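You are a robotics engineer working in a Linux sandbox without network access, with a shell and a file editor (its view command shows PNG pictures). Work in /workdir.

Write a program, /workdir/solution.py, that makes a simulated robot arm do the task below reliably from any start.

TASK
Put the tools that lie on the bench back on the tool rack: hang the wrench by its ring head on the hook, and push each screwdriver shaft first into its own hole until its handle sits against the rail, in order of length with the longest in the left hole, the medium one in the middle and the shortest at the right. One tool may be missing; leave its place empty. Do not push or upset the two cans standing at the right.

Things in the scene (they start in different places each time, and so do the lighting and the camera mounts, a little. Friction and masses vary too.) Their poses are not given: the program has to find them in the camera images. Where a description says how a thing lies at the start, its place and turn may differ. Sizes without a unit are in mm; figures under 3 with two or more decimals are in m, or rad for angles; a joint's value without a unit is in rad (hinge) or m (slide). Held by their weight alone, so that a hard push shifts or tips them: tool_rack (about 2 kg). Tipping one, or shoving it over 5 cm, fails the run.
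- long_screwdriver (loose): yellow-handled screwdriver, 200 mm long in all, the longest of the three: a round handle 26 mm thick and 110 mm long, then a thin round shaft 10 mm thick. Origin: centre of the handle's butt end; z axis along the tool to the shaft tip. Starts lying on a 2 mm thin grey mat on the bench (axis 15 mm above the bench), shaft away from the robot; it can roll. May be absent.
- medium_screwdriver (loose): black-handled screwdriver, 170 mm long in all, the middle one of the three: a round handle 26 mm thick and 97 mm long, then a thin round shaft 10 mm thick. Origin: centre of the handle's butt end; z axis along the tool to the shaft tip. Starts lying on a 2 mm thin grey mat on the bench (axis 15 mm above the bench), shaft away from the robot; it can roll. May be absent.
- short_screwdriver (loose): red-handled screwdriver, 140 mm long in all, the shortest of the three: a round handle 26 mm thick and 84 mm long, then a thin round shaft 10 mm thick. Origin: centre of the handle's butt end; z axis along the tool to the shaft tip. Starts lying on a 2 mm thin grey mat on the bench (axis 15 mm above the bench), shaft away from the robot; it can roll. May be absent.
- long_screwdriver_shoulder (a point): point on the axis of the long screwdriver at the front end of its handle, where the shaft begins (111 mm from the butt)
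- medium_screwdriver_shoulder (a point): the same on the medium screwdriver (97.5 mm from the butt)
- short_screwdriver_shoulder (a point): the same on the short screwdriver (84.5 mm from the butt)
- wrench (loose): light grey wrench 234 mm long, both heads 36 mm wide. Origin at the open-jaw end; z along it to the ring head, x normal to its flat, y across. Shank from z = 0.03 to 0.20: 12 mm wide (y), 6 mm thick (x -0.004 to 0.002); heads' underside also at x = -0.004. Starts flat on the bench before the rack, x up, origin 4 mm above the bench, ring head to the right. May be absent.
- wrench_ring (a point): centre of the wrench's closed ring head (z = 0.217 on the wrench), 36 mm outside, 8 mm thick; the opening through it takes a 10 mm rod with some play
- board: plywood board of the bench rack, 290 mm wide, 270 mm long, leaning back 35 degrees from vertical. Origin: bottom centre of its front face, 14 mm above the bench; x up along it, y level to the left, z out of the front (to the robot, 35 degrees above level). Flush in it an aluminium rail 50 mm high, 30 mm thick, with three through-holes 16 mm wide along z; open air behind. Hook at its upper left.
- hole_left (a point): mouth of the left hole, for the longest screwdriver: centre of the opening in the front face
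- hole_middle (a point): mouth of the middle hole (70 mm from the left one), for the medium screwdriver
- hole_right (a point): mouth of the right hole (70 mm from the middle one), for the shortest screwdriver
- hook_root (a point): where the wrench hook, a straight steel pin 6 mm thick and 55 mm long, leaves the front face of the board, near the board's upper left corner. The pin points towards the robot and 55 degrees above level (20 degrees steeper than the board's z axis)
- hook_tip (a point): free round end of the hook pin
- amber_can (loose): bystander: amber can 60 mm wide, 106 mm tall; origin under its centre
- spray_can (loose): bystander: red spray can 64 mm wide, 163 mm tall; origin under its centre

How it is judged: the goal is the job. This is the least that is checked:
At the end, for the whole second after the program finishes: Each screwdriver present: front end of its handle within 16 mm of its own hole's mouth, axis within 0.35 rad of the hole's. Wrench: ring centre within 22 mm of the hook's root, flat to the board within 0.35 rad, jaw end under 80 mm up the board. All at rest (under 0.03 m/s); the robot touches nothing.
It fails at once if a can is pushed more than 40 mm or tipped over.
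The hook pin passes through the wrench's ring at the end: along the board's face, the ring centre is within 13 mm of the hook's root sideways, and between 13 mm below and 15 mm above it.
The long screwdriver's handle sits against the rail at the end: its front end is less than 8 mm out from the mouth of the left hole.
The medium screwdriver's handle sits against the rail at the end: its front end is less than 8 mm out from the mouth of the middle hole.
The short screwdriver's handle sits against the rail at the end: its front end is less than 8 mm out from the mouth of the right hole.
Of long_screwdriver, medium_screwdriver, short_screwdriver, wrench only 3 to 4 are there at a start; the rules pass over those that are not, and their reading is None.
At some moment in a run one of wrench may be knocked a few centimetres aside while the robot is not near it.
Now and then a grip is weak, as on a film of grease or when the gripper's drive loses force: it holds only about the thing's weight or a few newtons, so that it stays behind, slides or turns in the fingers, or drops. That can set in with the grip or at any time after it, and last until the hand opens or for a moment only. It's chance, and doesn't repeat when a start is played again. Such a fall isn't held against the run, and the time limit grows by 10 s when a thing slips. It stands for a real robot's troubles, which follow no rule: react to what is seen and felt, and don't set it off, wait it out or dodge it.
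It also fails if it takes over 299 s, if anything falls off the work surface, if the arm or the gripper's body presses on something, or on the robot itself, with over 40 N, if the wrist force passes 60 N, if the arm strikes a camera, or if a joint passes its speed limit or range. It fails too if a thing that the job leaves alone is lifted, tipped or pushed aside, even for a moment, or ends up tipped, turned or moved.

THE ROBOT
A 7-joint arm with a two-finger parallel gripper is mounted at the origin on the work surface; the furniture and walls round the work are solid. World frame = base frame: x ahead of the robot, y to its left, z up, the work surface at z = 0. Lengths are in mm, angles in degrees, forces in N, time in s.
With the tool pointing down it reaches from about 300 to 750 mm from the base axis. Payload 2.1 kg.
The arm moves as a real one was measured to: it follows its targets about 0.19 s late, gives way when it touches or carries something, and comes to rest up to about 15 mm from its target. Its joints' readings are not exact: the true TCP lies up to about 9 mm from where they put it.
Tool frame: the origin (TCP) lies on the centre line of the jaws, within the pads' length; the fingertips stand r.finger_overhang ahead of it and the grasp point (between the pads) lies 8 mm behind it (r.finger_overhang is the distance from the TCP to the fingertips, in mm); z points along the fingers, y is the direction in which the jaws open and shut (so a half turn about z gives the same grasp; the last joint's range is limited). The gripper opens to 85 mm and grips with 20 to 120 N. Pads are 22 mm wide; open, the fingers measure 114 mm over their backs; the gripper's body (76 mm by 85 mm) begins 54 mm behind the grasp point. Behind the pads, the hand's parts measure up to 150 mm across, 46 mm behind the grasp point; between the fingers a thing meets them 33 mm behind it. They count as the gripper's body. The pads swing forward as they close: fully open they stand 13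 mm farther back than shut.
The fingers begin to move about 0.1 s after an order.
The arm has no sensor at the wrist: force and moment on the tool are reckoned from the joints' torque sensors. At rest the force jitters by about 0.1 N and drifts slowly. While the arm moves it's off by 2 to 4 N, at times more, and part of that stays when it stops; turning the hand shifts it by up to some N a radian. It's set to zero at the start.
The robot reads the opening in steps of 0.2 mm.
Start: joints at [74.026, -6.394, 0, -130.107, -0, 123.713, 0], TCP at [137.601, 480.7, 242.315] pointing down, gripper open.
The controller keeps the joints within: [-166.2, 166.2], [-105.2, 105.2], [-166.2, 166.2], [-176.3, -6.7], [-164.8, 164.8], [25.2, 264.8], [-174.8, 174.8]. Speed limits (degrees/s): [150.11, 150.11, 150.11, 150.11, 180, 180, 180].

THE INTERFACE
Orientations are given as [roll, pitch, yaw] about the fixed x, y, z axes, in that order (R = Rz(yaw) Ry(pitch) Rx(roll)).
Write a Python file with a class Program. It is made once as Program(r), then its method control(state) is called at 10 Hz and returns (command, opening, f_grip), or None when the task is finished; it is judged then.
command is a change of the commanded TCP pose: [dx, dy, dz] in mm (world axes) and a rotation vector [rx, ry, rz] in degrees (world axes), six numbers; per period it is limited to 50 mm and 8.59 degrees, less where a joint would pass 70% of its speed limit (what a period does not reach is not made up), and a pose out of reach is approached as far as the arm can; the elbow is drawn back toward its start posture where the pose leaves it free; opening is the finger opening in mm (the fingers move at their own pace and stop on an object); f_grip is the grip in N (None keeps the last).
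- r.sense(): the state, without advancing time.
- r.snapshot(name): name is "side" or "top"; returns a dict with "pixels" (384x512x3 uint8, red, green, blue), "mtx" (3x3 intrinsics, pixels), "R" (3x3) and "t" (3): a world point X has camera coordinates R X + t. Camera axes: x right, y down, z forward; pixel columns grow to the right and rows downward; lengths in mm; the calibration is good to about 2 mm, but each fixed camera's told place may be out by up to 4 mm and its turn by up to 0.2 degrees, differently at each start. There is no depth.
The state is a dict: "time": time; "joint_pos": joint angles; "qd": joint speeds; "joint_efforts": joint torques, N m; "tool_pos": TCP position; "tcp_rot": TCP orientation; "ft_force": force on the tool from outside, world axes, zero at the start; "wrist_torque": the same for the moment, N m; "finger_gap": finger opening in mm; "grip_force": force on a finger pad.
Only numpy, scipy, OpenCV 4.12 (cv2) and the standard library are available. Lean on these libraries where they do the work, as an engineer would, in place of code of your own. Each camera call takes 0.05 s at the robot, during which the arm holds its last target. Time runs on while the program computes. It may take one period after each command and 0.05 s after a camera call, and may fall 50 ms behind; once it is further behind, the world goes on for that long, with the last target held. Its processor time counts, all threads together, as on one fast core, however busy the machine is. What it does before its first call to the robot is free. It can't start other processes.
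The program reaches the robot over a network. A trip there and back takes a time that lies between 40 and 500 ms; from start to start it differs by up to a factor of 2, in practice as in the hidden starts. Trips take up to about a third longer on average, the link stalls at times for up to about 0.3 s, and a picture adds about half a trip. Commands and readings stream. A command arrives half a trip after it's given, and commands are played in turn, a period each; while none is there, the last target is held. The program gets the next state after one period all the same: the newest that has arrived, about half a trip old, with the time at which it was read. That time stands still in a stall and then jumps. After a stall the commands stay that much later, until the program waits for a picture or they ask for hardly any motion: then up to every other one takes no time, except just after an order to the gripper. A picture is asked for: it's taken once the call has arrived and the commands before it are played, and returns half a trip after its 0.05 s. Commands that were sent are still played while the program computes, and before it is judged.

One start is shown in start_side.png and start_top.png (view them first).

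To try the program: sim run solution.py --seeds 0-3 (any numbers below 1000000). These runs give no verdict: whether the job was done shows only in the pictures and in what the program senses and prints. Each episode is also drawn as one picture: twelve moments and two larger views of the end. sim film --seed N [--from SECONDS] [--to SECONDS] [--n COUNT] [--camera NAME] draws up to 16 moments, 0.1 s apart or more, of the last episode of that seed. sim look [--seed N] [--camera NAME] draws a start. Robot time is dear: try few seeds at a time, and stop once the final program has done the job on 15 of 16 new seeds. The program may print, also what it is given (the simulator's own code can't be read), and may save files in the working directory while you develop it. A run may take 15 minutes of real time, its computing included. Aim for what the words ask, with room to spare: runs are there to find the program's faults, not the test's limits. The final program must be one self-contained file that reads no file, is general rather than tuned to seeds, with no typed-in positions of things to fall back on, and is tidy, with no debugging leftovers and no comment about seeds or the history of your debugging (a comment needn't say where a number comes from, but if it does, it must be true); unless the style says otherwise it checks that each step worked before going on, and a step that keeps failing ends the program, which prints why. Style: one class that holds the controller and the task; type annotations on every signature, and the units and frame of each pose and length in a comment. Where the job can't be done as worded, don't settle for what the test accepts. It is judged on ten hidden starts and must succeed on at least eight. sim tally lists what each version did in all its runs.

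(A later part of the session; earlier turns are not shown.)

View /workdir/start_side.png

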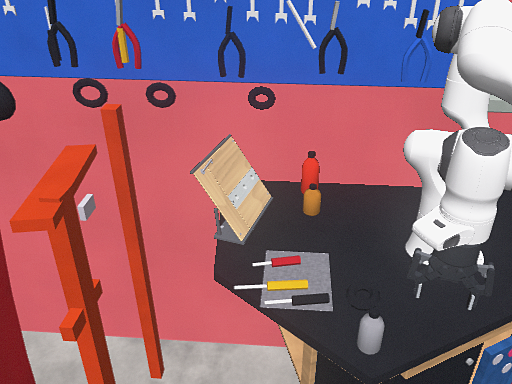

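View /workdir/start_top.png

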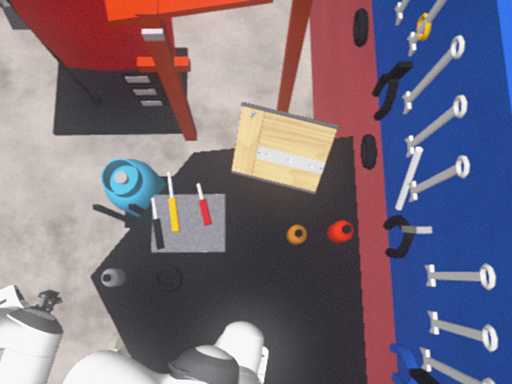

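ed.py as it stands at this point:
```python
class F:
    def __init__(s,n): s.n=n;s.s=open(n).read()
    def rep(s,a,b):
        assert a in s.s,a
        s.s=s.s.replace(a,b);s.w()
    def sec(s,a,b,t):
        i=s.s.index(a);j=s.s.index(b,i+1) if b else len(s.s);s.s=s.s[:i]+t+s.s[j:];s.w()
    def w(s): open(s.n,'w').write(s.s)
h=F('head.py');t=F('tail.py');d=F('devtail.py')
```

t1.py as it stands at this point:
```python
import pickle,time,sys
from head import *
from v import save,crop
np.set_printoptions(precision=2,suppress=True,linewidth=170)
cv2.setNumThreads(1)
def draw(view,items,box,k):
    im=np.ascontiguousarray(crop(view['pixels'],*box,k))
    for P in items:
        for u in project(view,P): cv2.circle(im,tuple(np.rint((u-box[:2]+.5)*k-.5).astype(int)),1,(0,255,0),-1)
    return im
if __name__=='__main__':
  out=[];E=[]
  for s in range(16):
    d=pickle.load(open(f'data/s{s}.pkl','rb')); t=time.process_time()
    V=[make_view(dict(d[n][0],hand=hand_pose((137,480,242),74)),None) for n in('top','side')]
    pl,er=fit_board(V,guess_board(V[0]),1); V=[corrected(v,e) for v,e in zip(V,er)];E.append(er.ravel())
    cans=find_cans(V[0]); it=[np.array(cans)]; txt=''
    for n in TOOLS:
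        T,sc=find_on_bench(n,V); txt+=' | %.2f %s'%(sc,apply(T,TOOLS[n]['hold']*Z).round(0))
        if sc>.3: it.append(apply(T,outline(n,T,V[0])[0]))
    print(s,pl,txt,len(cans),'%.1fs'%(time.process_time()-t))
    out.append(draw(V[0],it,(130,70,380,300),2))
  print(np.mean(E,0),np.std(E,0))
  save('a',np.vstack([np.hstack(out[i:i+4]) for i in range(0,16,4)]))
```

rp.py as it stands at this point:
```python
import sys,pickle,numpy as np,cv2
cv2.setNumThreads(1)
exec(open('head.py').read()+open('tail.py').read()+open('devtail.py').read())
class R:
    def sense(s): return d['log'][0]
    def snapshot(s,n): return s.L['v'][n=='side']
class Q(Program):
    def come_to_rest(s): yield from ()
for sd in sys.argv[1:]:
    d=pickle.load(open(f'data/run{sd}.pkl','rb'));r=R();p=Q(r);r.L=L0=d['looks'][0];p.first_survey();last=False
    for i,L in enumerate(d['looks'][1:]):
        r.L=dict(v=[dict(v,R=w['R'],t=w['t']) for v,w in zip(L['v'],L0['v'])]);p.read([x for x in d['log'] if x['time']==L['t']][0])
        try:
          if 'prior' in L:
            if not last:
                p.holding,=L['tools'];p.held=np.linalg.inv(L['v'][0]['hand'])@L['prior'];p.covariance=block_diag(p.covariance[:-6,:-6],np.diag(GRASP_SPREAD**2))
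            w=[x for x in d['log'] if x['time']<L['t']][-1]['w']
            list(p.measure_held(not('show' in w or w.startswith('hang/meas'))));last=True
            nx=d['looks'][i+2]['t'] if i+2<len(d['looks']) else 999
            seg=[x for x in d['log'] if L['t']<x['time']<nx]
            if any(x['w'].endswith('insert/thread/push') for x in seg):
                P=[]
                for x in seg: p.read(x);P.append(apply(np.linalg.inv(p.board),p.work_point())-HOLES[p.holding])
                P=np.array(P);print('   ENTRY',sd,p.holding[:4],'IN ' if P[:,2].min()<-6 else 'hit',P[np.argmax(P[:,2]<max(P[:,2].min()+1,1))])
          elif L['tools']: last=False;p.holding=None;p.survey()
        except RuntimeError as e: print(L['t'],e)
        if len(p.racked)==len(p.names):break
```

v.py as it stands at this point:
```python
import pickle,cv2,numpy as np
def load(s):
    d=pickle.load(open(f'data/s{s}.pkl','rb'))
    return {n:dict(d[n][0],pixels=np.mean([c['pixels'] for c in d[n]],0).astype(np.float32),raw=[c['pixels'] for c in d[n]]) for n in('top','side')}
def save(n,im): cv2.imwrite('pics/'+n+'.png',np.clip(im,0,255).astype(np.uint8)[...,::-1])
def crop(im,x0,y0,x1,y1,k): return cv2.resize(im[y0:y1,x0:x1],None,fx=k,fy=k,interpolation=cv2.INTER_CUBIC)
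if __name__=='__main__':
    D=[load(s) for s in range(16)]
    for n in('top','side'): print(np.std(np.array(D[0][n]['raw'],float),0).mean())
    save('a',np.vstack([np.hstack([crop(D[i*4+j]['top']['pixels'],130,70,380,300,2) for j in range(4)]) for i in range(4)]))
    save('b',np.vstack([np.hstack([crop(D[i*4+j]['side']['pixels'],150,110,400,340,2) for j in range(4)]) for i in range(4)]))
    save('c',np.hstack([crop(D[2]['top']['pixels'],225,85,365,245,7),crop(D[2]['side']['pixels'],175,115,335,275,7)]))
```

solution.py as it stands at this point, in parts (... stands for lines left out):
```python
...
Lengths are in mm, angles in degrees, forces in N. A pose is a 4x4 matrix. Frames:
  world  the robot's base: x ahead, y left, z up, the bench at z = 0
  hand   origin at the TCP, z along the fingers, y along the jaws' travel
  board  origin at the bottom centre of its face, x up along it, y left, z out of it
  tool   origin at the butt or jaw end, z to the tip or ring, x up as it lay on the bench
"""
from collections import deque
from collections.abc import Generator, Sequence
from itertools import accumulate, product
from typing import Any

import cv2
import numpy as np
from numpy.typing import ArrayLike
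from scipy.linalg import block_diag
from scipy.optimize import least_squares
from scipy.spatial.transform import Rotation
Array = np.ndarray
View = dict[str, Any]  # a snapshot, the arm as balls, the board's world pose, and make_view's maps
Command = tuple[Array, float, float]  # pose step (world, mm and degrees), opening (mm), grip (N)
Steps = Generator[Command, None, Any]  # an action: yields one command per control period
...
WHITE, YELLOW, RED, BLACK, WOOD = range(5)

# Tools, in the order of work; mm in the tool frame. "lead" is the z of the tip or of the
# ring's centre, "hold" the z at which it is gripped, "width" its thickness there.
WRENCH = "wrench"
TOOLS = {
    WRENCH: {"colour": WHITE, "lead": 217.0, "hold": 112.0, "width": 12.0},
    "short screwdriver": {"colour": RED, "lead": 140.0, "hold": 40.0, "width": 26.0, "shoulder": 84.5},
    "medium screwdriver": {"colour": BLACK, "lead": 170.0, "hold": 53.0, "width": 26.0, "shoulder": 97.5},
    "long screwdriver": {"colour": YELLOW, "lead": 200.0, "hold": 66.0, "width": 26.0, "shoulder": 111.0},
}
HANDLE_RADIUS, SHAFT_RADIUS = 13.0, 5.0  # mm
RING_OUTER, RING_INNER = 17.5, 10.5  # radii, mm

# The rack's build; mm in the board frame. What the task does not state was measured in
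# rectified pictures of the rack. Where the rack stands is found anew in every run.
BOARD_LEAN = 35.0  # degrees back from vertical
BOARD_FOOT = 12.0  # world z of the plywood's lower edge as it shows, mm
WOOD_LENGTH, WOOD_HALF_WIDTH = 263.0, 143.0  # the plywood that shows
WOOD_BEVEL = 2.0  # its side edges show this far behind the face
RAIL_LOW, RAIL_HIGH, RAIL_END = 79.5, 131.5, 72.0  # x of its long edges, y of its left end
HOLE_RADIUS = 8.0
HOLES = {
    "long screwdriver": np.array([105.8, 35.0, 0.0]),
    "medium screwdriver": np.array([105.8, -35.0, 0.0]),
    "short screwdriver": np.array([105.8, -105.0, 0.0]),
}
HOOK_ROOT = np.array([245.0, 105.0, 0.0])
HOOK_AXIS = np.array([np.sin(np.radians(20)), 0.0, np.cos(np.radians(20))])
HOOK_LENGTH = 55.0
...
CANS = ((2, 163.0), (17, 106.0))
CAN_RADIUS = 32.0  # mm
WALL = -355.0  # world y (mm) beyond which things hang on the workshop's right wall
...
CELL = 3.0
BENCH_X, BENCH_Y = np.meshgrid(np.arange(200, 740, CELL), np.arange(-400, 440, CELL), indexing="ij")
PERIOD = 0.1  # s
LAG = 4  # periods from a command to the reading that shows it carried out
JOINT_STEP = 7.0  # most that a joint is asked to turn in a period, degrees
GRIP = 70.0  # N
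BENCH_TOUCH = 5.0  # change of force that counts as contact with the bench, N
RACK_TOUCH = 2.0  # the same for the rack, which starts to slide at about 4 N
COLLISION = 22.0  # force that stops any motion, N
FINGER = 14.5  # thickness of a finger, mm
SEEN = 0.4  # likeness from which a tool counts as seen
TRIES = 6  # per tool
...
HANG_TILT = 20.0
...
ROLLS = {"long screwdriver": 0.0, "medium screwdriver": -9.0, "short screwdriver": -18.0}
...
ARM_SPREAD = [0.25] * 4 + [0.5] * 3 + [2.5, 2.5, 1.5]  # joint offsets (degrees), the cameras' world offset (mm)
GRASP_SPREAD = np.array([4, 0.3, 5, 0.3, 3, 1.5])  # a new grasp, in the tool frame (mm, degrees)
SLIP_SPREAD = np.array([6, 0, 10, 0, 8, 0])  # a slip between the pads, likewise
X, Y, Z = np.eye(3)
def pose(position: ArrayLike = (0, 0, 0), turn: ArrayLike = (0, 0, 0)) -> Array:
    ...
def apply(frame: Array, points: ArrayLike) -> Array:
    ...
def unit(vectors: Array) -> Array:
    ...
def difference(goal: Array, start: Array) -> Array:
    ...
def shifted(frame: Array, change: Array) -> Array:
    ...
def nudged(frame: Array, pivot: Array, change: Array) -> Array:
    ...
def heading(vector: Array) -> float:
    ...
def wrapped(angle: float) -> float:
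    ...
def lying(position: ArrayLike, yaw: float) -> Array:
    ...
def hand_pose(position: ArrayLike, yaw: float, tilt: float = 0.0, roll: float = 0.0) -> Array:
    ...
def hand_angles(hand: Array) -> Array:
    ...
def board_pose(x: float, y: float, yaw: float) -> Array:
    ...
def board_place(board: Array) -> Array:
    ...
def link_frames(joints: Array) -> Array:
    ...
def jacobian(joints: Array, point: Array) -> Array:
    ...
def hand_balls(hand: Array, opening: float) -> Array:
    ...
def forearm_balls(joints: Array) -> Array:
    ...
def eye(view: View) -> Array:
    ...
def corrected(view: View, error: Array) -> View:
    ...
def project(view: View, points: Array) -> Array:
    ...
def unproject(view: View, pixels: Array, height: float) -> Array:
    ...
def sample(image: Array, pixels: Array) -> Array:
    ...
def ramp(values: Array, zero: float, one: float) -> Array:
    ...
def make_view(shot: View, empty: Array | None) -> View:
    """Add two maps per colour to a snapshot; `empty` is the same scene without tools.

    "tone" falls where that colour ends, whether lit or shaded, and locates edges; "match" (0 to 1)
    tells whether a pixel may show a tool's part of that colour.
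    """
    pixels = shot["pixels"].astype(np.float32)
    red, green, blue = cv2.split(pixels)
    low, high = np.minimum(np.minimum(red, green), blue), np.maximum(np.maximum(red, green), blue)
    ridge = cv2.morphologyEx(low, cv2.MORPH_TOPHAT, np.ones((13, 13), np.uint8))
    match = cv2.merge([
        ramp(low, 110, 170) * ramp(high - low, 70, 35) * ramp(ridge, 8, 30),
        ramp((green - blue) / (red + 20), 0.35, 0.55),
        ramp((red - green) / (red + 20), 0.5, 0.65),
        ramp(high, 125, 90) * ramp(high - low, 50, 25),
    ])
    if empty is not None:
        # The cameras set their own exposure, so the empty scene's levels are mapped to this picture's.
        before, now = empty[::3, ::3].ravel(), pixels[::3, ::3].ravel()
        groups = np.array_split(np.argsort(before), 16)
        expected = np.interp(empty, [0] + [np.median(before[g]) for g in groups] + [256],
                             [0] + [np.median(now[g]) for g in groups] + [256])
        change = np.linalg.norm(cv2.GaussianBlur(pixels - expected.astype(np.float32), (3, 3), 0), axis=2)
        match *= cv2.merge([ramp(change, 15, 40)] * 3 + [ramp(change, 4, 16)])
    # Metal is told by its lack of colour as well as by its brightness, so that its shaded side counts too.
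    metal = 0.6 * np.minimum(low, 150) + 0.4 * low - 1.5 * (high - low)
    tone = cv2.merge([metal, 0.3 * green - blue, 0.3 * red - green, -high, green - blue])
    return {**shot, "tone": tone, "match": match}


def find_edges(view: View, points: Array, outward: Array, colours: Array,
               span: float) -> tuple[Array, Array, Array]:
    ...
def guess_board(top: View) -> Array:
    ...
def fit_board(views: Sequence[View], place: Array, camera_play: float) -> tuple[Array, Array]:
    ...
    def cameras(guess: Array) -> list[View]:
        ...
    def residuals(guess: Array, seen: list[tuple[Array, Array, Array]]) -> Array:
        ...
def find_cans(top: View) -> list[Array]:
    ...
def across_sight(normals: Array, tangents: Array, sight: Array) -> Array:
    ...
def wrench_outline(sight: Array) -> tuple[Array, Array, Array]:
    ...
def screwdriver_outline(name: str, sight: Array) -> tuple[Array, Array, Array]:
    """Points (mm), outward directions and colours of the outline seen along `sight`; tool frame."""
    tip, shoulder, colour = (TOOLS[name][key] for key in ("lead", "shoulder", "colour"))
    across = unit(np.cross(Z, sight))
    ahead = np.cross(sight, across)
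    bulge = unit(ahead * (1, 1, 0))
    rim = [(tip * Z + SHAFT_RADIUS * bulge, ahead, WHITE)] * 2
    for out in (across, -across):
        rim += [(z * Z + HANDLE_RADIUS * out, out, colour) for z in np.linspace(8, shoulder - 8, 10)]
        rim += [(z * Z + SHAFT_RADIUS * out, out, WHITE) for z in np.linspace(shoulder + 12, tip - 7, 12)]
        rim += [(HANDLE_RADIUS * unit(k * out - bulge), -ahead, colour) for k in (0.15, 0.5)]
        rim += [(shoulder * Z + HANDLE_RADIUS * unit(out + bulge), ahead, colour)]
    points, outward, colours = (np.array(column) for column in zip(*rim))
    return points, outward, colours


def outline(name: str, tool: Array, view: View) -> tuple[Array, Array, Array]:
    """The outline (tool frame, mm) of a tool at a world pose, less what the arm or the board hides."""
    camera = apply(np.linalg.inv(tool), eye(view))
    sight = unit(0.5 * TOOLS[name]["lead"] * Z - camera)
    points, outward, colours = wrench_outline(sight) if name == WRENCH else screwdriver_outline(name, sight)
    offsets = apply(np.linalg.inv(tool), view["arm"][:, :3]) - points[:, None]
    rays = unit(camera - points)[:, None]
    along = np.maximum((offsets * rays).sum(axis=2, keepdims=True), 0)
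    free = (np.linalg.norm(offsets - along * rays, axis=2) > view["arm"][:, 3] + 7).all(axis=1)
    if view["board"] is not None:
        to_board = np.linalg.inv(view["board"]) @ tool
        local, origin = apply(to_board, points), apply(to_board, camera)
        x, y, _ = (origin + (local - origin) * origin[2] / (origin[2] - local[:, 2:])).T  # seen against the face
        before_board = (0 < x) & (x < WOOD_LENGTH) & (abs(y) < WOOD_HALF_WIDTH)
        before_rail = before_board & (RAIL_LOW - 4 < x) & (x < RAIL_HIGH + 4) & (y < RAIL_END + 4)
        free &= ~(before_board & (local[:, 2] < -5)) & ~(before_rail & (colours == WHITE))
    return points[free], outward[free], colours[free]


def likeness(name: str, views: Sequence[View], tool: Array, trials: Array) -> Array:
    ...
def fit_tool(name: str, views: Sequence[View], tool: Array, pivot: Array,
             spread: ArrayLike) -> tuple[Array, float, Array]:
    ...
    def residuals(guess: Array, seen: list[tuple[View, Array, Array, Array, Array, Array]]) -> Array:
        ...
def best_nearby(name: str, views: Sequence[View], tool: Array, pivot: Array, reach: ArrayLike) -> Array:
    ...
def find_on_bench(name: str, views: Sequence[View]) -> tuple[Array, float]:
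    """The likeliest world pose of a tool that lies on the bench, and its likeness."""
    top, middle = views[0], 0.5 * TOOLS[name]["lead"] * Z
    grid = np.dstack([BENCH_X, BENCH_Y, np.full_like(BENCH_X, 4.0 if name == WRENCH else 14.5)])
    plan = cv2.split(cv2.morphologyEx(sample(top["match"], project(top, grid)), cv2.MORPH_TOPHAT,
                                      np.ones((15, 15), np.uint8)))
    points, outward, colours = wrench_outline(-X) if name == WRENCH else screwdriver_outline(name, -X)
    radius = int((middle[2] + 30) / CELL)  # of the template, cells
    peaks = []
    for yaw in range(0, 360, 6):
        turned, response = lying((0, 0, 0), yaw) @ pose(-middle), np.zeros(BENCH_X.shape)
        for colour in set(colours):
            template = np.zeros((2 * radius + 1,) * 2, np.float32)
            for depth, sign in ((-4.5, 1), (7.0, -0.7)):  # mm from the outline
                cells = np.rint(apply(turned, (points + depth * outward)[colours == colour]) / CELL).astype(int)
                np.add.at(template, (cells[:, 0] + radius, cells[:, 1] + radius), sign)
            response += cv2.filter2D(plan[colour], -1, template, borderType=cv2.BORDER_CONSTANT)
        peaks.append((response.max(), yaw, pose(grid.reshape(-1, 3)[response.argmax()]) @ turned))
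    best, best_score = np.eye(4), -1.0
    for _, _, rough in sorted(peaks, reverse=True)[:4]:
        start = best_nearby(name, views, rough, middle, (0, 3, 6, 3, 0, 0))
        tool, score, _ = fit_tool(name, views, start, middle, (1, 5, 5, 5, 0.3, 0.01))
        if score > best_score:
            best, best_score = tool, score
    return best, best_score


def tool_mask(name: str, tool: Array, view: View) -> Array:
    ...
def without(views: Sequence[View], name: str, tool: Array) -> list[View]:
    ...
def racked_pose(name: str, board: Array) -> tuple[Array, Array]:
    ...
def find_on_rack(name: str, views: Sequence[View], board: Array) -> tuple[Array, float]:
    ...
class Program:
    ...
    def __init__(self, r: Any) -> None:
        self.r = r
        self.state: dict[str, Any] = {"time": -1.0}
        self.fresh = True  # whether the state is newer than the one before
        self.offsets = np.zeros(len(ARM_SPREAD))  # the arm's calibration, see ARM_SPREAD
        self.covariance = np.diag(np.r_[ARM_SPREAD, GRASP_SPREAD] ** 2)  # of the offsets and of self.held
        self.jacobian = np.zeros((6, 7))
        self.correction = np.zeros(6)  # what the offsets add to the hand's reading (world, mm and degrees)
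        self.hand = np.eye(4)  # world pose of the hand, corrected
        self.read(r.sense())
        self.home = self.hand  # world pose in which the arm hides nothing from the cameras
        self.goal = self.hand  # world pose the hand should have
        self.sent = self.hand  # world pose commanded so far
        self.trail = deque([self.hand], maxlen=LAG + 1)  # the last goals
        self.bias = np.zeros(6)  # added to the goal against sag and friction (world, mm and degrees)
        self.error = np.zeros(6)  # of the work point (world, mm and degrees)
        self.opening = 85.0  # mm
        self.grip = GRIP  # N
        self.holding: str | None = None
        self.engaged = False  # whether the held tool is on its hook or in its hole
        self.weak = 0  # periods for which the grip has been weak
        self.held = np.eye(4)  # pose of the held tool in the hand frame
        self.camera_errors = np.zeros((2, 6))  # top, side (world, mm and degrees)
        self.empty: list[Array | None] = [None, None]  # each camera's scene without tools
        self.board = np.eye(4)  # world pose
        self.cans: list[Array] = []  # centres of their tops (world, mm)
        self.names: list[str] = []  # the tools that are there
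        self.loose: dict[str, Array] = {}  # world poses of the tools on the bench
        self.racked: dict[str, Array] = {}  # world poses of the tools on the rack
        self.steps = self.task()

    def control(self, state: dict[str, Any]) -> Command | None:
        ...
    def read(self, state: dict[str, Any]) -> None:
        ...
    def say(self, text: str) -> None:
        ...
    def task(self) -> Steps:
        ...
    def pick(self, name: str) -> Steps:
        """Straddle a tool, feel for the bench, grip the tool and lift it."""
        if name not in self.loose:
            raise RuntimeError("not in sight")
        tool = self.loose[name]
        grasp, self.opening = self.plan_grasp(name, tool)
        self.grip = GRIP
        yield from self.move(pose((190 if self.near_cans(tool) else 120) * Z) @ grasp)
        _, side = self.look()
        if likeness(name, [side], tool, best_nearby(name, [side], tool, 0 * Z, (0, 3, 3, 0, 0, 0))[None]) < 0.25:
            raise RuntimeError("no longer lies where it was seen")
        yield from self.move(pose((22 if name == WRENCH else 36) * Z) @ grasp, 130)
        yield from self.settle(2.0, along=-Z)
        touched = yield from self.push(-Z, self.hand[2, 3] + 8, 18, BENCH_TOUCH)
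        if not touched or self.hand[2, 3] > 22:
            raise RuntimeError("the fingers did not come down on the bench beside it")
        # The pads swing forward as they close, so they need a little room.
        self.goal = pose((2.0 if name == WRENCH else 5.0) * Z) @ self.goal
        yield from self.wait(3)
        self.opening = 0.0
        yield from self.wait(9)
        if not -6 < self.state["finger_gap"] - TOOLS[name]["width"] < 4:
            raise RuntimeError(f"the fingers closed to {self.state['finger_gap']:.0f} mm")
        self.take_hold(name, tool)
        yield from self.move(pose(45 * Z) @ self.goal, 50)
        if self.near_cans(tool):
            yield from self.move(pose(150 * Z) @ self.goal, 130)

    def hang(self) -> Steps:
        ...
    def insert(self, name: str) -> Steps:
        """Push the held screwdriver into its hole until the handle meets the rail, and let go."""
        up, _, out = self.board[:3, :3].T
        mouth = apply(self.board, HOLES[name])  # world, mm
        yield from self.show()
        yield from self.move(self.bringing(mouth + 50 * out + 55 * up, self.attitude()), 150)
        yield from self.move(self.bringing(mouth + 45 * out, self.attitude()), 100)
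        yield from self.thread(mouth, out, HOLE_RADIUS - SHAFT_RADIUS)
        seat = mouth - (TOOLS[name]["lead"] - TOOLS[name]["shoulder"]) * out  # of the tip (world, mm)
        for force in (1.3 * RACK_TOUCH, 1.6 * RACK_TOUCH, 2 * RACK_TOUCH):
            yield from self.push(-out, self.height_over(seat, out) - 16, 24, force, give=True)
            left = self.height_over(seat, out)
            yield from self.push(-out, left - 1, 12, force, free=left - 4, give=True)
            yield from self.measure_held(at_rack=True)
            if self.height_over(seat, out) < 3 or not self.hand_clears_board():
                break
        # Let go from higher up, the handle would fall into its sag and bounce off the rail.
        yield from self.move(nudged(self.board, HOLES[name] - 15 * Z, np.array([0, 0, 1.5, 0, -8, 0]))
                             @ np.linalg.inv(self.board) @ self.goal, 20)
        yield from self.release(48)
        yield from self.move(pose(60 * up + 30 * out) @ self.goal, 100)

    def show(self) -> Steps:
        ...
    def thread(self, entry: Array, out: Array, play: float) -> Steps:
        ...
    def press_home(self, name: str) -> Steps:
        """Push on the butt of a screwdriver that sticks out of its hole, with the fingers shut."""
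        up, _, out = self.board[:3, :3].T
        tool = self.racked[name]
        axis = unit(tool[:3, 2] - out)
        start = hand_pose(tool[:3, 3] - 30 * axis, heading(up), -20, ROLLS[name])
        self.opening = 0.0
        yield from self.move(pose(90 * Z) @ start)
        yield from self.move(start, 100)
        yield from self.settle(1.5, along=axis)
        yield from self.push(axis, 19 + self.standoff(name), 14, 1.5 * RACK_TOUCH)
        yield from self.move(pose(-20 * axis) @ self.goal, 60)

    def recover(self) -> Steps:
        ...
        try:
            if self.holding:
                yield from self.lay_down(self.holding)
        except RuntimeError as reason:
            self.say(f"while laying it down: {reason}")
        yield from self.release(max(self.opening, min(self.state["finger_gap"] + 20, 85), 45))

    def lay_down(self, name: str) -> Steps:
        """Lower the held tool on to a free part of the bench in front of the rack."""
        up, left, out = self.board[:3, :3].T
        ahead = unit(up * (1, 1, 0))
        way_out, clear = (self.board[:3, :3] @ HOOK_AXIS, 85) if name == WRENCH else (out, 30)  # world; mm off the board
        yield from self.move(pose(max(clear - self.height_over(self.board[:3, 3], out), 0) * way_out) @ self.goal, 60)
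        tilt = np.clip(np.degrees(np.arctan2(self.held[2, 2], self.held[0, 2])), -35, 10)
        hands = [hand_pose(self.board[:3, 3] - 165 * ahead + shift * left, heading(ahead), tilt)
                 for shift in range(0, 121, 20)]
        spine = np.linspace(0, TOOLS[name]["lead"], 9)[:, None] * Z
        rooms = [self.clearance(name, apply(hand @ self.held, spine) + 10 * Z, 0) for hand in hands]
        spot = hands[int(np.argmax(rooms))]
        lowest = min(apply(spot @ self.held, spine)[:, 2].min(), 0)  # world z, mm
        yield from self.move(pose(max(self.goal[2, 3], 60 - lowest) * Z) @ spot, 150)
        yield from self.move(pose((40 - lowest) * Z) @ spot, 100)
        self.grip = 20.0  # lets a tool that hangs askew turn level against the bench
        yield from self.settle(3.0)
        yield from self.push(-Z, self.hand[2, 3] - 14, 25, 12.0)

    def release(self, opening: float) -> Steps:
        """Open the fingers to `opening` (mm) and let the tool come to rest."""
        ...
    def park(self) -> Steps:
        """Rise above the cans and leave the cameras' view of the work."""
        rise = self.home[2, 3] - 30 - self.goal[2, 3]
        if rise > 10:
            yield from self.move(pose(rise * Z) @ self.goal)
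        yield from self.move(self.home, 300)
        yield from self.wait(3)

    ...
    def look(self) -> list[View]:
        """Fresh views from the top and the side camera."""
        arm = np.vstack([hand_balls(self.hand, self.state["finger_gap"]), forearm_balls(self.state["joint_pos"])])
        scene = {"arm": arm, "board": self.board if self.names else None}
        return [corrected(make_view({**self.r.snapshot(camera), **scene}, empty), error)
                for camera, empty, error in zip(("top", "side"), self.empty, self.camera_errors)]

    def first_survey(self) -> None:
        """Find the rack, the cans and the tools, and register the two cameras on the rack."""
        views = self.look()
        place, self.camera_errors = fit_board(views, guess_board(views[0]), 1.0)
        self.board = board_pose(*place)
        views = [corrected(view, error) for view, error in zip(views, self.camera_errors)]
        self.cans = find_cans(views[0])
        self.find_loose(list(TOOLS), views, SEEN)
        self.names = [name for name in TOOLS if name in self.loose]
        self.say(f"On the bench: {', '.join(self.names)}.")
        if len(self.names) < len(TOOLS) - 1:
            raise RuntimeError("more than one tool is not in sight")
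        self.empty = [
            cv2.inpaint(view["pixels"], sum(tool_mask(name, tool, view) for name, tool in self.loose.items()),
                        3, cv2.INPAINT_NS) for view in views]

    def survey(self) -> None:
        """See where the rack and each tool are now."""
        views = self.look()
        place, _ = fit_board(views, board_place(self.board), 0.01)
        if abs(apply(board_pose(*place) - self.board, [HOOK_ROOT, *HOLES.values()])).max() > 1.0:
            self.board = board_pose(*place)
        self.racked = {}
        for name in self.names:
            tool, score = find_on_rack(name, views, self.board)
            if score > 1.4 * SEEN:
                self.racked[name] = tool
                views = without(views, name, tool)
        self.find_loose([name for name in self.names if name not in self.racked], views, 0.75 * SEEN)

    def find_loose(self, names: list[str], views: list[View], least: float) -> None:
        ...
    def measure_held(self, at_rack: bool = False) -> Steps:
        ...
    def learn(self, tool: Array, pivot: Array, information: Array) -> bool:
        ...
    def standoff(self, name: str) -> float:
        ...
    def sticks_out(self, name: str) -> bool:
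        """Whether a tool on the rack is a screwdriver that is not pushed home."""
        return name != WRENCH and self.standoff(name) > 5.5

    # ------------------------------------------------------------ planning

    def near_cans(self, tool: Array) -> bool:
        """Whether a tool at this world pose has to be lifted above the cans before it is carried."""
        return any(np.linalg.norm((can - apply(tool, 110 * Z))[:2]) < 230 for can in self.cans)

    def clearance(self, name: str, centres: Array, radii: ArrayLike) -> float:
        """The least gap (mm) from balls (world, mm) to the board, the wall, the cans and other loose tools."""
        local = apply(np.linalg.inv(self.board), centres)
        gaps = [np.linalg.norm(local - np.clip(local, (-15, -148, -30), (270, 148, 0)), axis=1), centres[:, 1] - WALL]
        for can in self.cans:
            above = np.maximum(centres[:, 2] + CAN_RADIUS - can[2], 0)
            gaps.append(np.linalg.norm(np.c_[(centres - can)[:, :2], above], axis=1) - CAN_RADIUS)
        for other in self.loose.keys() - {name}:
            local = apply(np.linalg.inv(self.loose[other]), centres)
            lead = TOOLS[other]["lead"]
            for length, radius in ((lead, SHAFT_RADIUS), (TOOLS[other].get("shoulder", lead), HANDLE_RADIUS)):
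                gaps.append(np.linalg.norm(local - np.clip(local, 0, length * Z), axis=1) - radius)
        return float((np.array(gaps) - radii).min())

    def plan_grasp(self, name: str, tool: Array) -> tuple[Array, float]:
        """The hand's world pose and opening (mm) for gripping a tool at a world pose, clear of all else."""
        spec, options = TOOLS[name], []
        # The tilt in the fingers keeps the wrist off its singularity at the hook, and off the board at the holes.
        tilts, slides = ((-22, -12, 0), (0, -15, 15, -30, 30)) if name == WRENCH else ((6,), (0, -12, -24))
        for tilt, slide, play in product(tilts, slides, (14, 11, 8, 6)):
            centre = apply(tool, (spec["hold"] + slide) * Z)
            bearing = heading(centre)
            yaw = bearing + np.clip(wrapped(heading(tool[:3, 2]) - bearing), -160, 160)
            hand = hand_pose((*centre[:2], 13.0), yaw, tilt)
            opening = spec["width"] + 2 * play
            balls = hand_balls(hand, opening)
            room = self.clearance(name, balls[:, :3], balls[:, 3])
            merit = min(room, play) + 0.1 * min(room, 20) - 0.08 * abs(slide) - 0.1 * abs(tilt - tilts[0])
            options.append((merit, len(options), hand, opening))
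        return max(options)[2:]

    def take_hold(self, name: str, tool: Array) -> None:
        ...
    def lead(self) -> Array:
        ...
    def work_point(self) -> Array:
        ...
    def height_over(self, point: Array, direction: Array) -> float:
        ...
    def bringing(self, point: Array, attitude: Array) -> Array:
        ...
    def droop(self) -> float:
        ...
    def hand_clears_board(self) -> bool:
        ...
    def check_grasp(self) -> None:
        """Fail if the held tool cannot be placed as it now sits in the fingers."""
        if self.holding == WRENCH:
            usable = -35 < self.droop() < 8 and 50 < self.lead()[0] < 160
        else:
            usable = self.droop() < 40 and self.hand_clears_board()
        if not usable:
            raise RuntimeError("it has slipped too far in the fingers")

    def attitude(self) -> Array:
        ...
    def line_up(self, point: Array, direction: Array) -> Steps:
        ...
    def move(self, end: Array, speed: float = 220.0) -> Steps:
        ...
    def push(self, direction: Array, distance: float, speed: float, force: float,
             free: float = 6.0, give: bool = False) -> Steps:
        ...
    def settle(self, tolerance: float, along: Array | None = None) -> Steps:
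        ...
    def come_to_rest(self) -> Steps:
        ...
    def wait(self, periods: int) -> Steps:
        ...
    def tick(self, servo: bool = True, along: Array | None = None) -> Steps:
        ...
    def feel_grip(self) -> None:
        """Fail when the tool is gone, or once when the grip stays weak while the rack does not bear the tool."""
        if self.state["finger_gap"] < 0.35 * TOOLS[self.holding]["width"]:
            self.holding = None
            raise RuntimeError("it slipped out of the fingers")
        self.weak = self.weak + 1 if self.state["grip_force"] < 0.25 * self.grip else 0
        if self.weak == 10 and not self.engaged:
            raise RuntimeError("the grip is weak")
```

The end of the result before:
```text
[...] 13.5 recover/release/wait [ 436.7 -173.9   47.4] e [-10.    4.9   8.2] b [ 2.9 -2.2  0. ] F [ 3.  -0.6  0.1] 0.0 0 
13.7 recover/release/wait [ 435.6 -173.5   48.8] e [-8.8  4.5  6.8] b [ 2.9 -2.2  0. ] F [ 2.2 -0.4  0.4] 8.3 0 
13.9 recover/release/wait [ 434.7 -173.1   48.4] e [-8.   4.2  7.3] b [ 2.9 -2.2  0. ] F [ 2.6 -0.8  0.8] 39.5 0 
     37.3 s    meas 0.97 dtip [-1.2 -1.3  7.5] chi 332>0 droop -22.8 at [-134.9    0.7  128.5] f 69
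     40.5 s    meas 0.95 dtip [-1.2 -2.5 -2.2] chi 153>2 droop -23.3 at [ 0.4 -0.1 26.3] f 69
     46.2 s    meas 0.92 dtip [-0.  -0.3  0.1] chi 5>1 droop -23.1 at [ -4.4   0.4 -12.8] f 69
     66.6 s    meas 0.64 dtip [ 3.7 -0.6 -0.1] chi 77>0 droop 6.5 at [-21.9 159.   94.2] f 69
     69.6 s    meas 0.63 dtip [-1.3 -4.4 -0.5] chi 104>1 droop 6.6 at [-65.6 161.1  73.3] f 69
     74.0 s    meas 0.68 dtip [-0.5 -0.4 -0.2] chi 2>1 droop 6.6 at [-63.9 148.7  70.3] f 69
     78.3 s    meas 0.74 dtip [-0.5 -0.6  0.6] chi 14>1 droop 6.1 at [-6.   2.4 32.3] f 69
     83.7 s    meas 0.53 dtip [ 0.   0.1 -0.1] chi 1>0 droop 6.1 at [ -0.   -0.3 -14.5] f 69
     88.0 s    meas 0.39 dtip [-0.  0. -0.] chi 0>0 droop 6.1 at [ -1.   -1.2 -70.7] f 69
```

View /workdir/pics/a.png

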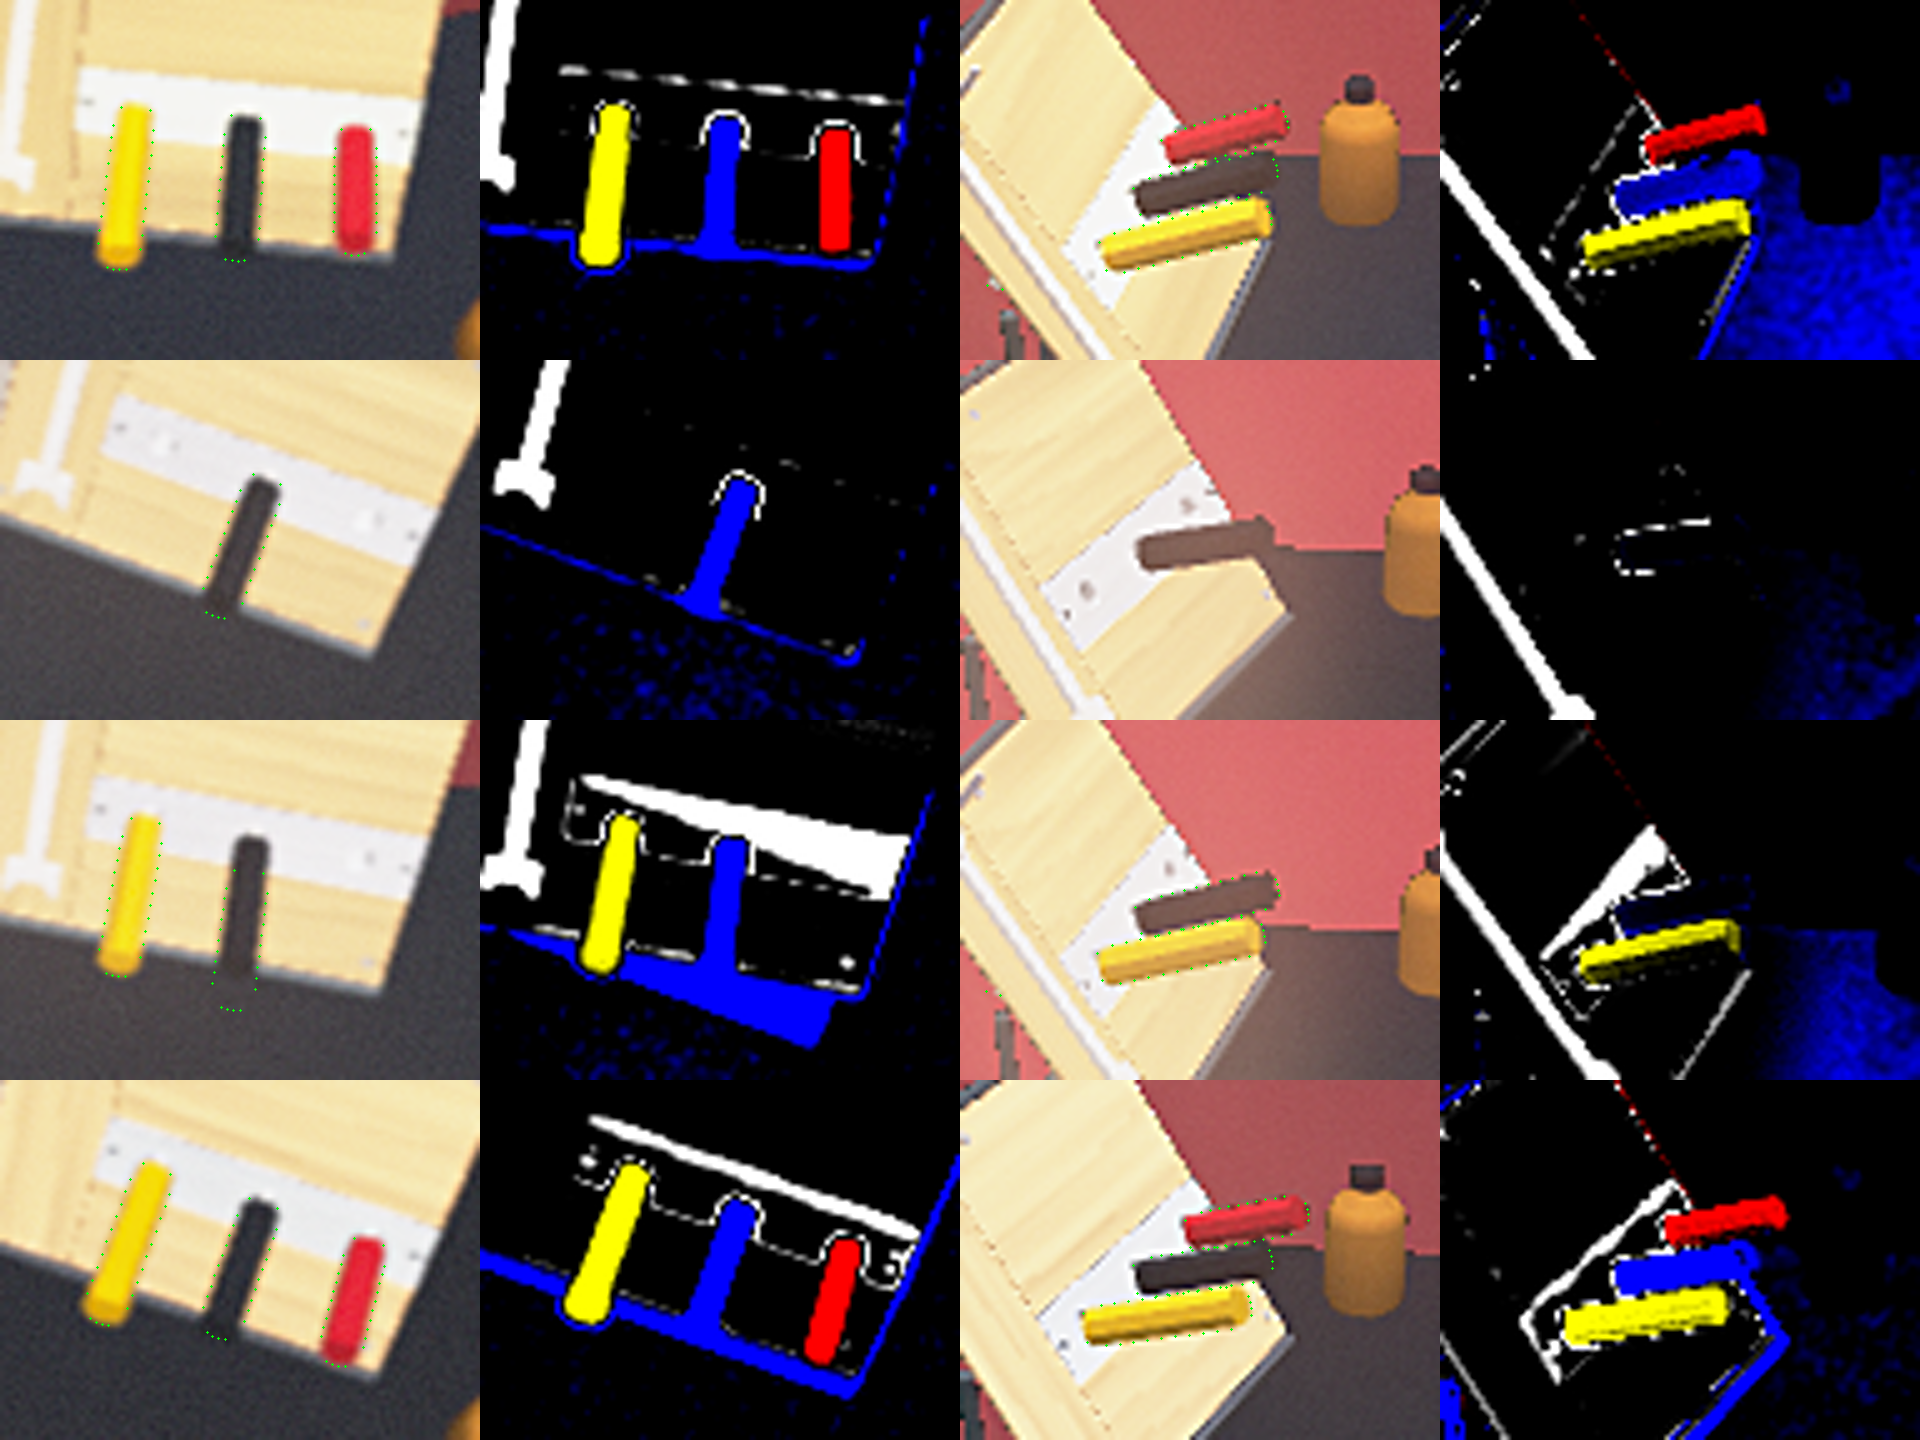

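```bash
cd /workdir; python3 - <<'E'
from ed import *
h.sec("    match = cv2.merge([","    # Metal is told",'''    white = ramp(low, 110, 170) * ramp(high - low, 70, 35) * ramp(ridge, 8, 30)
    warmth, hue = (red - blue) / (red + 20), (green - blue) / np.maximum(red - blue, 1)
    yellow = ramp(warmth, 0.38, 0.5) * ramp(hue, 0.35, 0.5)
    black = ramp(high, 125, 90) * ramp(high - low, 50, 25)
    if empty is None:
        match = cv2.merge([white, yellow, ramp(warmth, 0.42, 0.55) * ramp(hue, 0.3, 0.15), black])
    else:
        # The cameras set their own exposure, so the empty scene's levels are mapped to this picture's.
        before, now = empty[::3, ::3].ravel(), pixels[::3, ::3].ravel()
        groups = np.array_split(np.argsort(before), 16)
        expected = np.interp(empty, [0] + [np.median(before[g]) for g in groups] + [256],
                             [0] + [np.median(now[g]) for g in groups] + [256]).astype(np.float32)
        change = cv2.GaussianBlur(pixels - expected, (3, 3), 0)
        glare = cv2.medianBlur(np.clip(change + 12.5, 0, 24).astype(np.uint8), 31) - np.float32(12)
        change = np.linalg.norm(change - glare, axis=2)
        # Among the pixels that have changed, colours that glare has washed out may count too.
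        black = np.maximum(black, ramp(high / (expected.max(axis=2) + 1), 0.8, 0.65) * ramp(high - low, 65, 48))
        match = cv2.merge([white, yellow, ramp(warmth, 0.25, 0.4) * ramp(hue, 0.35, 0.2), black])
        match *= cv2.merge([ramp(change, 15, 40)] * 3 + [ramp(change, 4, 16)])
''')
h.rep('''        rim += [(shoulder * Z + HANDLE_RADIUS * unit(out + bulge), ahead, colour)]
''','''        rim += [(shoulder * Z + HANDLE_RADIUS * unit(k * out + bulge), ahead, colour)
                for k in ((0.2, 0.6, 1.0) if sight[2] > 0 else (1.0,))]
''')
h.rep("for k in (0.15, 0.5)]","for k in (0.15, 0.5)]")
h.sec("        to_board = np.linalg.inv(view","        free &= ~(before_board",'''        before_board, before_rail = backdrop(view, apply(tool, points))
        local = apply(np.linalg.inv(view["board"]) @ tool, points)
''')
h.rep("def outline(",'''def backdrop(view: View, points: Array) -> tuple[Array, Array]:
    """Whether world points (mm) are seen in line with the board, and with its rail."""
    local, origin = (apply(np.linalg.inv(view["board"]), p) for p in (points, eye(view)))
    x, y, _ = np.moveaxis(origin + (local - origin) * origin[2] / (origin[2] - local[..., 2:]), -1, 0)
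    board = (0 < x) & (x < WOOD_LENGTH) & (abs(y) < WOOD_HALF_WIDTH)
    return board, board & (RAIL_LOW - 4 < x) & (x < RAIL_HIGH + 4) & (y < RAIL_END + 4)


def outline(''')
h.sec('''    if view["board"] is not None:''',"    return points[free]",'''    on_board, on_rail = backdrop(view, apply(tool, points))
    behind = apply(np.linalg.inv(view["board"]) @ tool, points)[:, 2] < -5
    free &= ~(on_board & behind) & ~(on_rail & (colours == WHITE))  # metal does not show against the rail
''')
h.sec("    plan = cv2.split(","    points, outward, colours = wrench_outline(-X)",'''    plan = sample(top["match"], project(top, grid)) * ~backdrop(top, grid)[0][..., None]
    plan = cv2.split(cv2.morphologyEx(plan, cv2.MORPH_TOPHAT, np.ones((15, 15), np.uint8)))
''')
t.rep('"board": self.board if self.names else None}','"board": self.board}')
t.rep("views = [corrected(view, error) for view, error in zip(views, self.camera_errors)]",'views = [corrected({**view, "board": self.board}, error) for view, error in zip(views, self.camera_errors)]')
t.rep("score > 1.4 * SEEN","score > SEEN")
h.rep('"hold": 40.0','"hold": 36.0');h.rep('"hold": 53.0','"hold": 49.0');h.rep('"hold": 66.0','"hold": 61.0')
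t.rep('''        yield from self.wait(3)
        self.opening = 0.0
''','''        self.bias[:2] *= 0.4
        yield from self.wait(3)
        self.opening = 0.0
''')
t.rep("[0, 0, 1.5, 0, -8, 0]","[0, 0, 2.5, 0, -6, 0]")
t.rep("        yield from self.push(axis, 19 + self.standoff(name), 14, 1.5 * RACK_TOUCH)\n","        if (yield from self.push(axis, 22 + self.standoff(name), 14, 1.3 * RACK_TOUCH)):\n            self.pressed.add(name)\n")
t.rep("self.standoff(name) > 5.5","self.standoff(name) > (7.0 if name in self.pressed else 5.0)")
t.rep("        self.steps = self.task()","        self.pressed: set[str] = set()  # screwdrivers that were felt to stop when pushed on the butt\n        self.steps = self.task()")
t.rep("def clearance(self, name: str, centres: Array, radii: ArrayLike)","def clearance(self, centres: Array, radii: ArrayLike, tools: Iterable[str] = ())")
t.rep("the cans and other loose tools","the cans and these loose tools")
t.rep("for other in self.loose.keys() - {name}:","for other in tools:")
h.rep("Generator, Sequence","Generator, Iterable, Sequence")
t.rep('''            room = self.clearance(name, balls[:, :3], balls[:, 3])
''','''            if self.clearance(balls[:, :3], balls[:, 3]) < -2:
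                continue
            room = self.clearance(balls[:, :3], balls[:, 3], self.loose.keys() - {name})
''')
t.rep('''        return max(options)[2:]''','''        if not options:
            raise RuntimeError("there is no room for the hand where it lies")
        return max(options)[2:]''')
t.rep("(0, -15, 15, -30, 30)","(0, -15, 15, -30, 30, -45, 45)")
t.rep("50 < self.lead()[0] < 160","40 < self.lead()[0] < 170")
t.sec("    def lay_down(","        self.grip = 20.0",'''    def lay_down(self, name: str) -> Steps:
        """Lower the held tool: where it is if it has hardly left the bench, else in front of the rack."""
        if self.goal[2, 3] > 70:
            up, left, out = self.board[:3, :3].T
            way_out, clear = (self.board[:3, :3] @ HOOK_AXIS, 85) if name == WRENCH else (out, 30)  # world; mm
            back = max(clear - self.height_over(self.board[:3, 3], out), 0)
            yield from self.move(pose(back * way_out) @ self.goal, 60)
            hands = [hand_pose((self.board[:3, 3] - 165 * unit(up * (1, 1, 0)) + shift * left) * (1, 1, 0),
                               heading(up), np.clip(self.droop(), -35, 8)) for shift in range(0, 121, 20)]
            spine = apply(self.held, np.linspace(0, TOOLS[name]["lead"], 9)[:, None] * Z)  # hand frame, mm
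            spot = hands[np.argmax([self.clearance(apply(hand, spine) * (1, 1, 0), 0, self.loose.keys() - {name})
                                    for hand in hands])]
            height = 45 - min(apply(spot, spine)[:, 2].min(), 0)  # of the TCP, with the tool clear of the bench
            yield from self.move(pose(max(self.goal[2, 3], height + 20) * Z) @ spot, 150)
            yield from self.move(pose(height * Z) @ spot, 100)
''')
t.rep('''        yield from self.settle(3.0)
        yield from self.push(-Z, self.hand[2, 3] - 14, 25, 12.0)''','''        yield from self.wait(LAG)
        yield from self.push(-Z, self.hand[2, 3] - 16, 25, 2 * BENCH_TOUCH)''')
t.rep("self.weak == 10","self.weak == 7")
E
cat head.py tail.py > solution.py
cat > rs.py <<'E'
# replay the first survey and the later ones
exec(open('rp.py').read().split('for sd in')[0])
for sd in sys.argv[1:]:
    d=pickle.load(open(f'data/run{sd}.pkl','rb'));r=R();p=Q(r);r.L=L0=d['looks'][0];p.first_survey();t=0
    for L in d['looks'][1:]:
        if L['tools'] and 'prior' not in L and L['t']>t+8:
            t=L['t'];r.L=dict(v=[dict(v,R=w['R'],t=w['t']) for v,w in zip(L['v'],L0['v'])]);p.read([x for x in d['log'] if x['time']==L['t']][0]);p.survey()
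E
cat > t3.py <<'E'
from t1 import *
from solution import *
for s in range(16):
    d=pickle.load(open(f'data/s{s}.pkl','rb'))
    V=[make_view(dict(d[n][0],arm=np.array([[0,0,0,1.]])),None) for n in('top','side')]
    pl,er=fit_board(V,guess_board(V[0]),1); V=[corrected(dict(v,board=board_pose(*pl)),e) for v,e in zip(V,er)];o=[]
    for _,n in sorted((TOOLS[n]['colour'],n) for n in TOOLS):
        T,sc=find_on_bench(n,V);o.append(sc)
        if sc>SEEN:V=without(V,n,T)
    print(s,np.array(o),end=' ')
E
export OMP_NUM_THREADS=1; python3 t3.py & python3 rs.py 0 2 5 7 8 10 | sed 's/q \[[^]]*\]//' | grep survey | cut -c1-220 > o2; wait; echo; cat o2
```

```text
0 [0.95 0.93 0.94 0.87] 1 [0.97 0.99 0.84 0.34] 2 [0.96 0.97 0.81 0.32] 3 [0.34 0.98 0.75 0.77] 4 [0.97 0.92 0.87 0.86] 5 [0.97 0.91 0.94 0.78] 6 [0.97 0.93 0.7  0.87] 7 [0.3  0.99 0.79 0.95] 8 [0.97 0.92 0.68 0.79] 9 [0.97 0.94 0.12 0.87] 10 [0.94 0.87 0.14 0.83] 11 [0.96 1.   0.89 0.93] 12 [0.97 0.98 0.79 0.84] 13 [0.97 0.91 0.8  0.91] 14 [0.97 0.91 0.87 0.84] 15 [0.97 0.92 0.85 0.83] 
 34.9 s    survey [0.94, 0.06, 0.07, 0.06]  dB 0.0 wre[241.3 105.4   4.8]0d | lon[372. 137.]26d sho[403.  69.]7d med[339. 248.]-0d
 75.5 s    survey [0.94, 0.97, 0.14, 0.06]  dB 0.6 wre[241.8 104.9   5.6]8d sho[ 101.8 -105.1    3.3]11d | lon[371. 137.]26d med[339. 248.]-0d
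112.2 s    survey [0.93, 0.95, 0.76, 0.06]  dB 0.0 wre[241.9 104.9   5.6]8d sho[ 102.8 -105.1    3.9]12d med[102.2 -35.    4.8]12d | lon[372. 137.]26d
136.0 s    survey [0.94, 0.95, 0.76, 0.06]  dB 0.0 wre[241.9 104.9   5.6]8d sho[ 102.9 -104.9    4.1]12d med[102.1 -35.    4.5]12d | lon[370.  -6.]-25d
176.2 s    survey [0.93, 0.96, 0.76, 0.76]  dB 0.0 wre[241.9 105.    5.7]8d sho[ 102.9 -104.8    4.1]12d med[102.4 -35.    4.7]12d lon[101.4  35.9   4.8]12d | 
 34.0 s    survey [0.95, 0.06, 0.06]  dB 0.0 wre[241.8 105.4   5.3]2d | lon[384. 173.]-14d sho[378. 251.]-8d
 74.6 s    survey [0.95, 0.95, 0.06]  dB 0.0 wre[242.  105.5   5.4]2d sho[ 102.4 -104.8    3.6]13d | lon[384. 173.]-14d
111.3 s    survey [0.94, 0.95, 0.95]  dB 0.7 wre[241.1 105.8   6.3]2d sho[ 102.6 -105.     3.3]13d lon[101.9  35.9   4.9]13d | 
 32.9 s    survey [0.95, 0.06, 0.08, 0.06]  dB 0.0 wre[242.  105.6   5.6]0d | lon[361. 178.]6d sho[404. 117.]-8d med[361. 234.]7d
 77.0 s    survey [0.94, 0.96, 0.11, 0.06]  dB 0.0 wre[241.8 106.    6. ]0d sho[ 102.5 -104.5    2.2]12d | lon[361. 178.]6d med[361. 234.]7d
130.0 s    survey [0.94, 0.96, 0.77, 0.06]  dB 0.0 wre[241.7 106.    6. ]0d sho[ 102.8 -104.3    2.4]12d med[102.3 -34.4   3. ]12d | lon[361. 178.]6d
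138.7 s    survey [0.94, 0.96, 0.78, 0.06]  dB 0.0 wre[241.8 105.9   5.9]0d sho[ 102.9 -104.3    2.3]12d med[102.3 -34.4   2.9]12d | lon[361. 178.]6d
186.5 s    survey [0.94, 0.95, 0.77, 0.8]  dB 0.5 wre[241.8 105.6   6.1]0d sho[ 102.3 -104.5    3.2]12d med[101.9 -34.6   3.4]12d lon[101.7  35.4   4.6]13d | 
195.5 s    survey [0.94, 0.95, 0.77, 0.8]  dB 0.0 wre[241.7 105.5   6. ]0d sho[ 102.4 -104.5    3.2]12d med[101.9 -34.5   3.4]12d lon[101.8  35.3   4.6]13d | 
 41.1 s    survey [0.95, 0.15, 0.06]  dB 1.8 sho[ 101.7 -105.5    2.7]12d | lon[378.  74.]9d med[388. 159.]13d
 77.6 s    survey [0.94, 0.73, 0.06]  dB 1.6 sho[ 102.2 -105.3    3.5]12d med[101.6 -34.9   4. ]12d | lon[378.  74.]9d
114.5 s    survey [0.94, 0.72, 0.82]  dB 3.9 sho[ 102.2 -105.2    3.2]12d med[102.7 -34.8   4.9]13d lon[101.8  35.4   4.2]13d | 
126.8 s    survey [0.94, 0.72, 0.81]  dB 0.0 sho[ 102.2 -105.1    3.4]12d med[102.3 -34.7   4.6]12d lon[101.7  35.3   4.2]13d | 
139.2 s    survey [0.94, 0.73, 0.8]  dB 0.0 sho[ 102.9 -105.4    2.6]12d med[102.2 -34.9   3. ]12d lon[101.9  35.4   3.5]13d | 
 33.6 s    survey [0.94, 0.06, 0.08, 0.06]  dB 0.0 wre[242.2 106.    5.6]3d | lon[365. 175.]9d sho[339. 242.]4d med[375.  95.]-17d
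 72.6 s    survey [0.94, 0.95, 0.14, 0.06]  dB 0.9 wre[242.2 106.1   6. ]3d sho[ 101.7 -105.1    3. ]12d | lon[365. 175.]9d med[375.  95.]-17d
108.1 s    survey [0.94, 0.94, 0.77, 0.06]  dB 0.0 wre[242.3 106.1   6.1]3d sho[ 102.1 -105.     3.1]12d med[102.1 -34.7   3.9]13d | lon[365. 175.]10d
145.5 s    survey [0.94, 0.94, 0.76, 0.74]  dB 1.2 wre[241.9 106.    6. ]3d sho[ 101.8 -105.2    3.3]12d med[102.1 -34.7   4.3]14d lon[101.4  36.3   4. ]13d | 
154.8 s    survey [0.86, 0.93, 0.68, 0.81]  dB 28.2 wre[240.9 106.3   5.5]3d sho[ 101.9 -105.1    2.8]12d med[103.  -34.8   3.3]15d lon[101.4  35.6   3.8]13d | 
 19.6 s    survey [0.0, 0.07, 0.06]  dB 0.0  | wre[482. -72.]-117d lon[356. 167.]-13d med[389.  88.]-10d
 53.6 s    survey [0.94, 0.07, 0.06]  dB 0.0 wre[241.9 105.1   5. ]1d | lon[356. 167.]-13d med[389.  88.]-10d
 94.8 s    survey [0.94, 0.94, 0.06]  dB 0.0 wre[242.4 105.2   4.6]1d med[102.5 -34.4   3.6]13d | lon[356. 167.]-13d
105.2 s    survey [0.93, 0.87, 0.06]  dB 26.4 wre[241.4 105.    5.3]1d med[101.9 -34.6   4.3]12d | lon[356. 167.]-13d
113.5 s    survey [0.93, 0.9, 0.06]  dB 0.0 wre[241.3 105.    5.2]1d med[101.9 -34.6   3.9]12d | lon[356. 167.]-13d
159.5 s    survey [0.94, 0.91, 0.74]  dB 1.5 wre[241.1 105.3   5.5]1d med[101.7 -34.4   4.2]12d lon[101.2  36.1   4. ]13d |
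```

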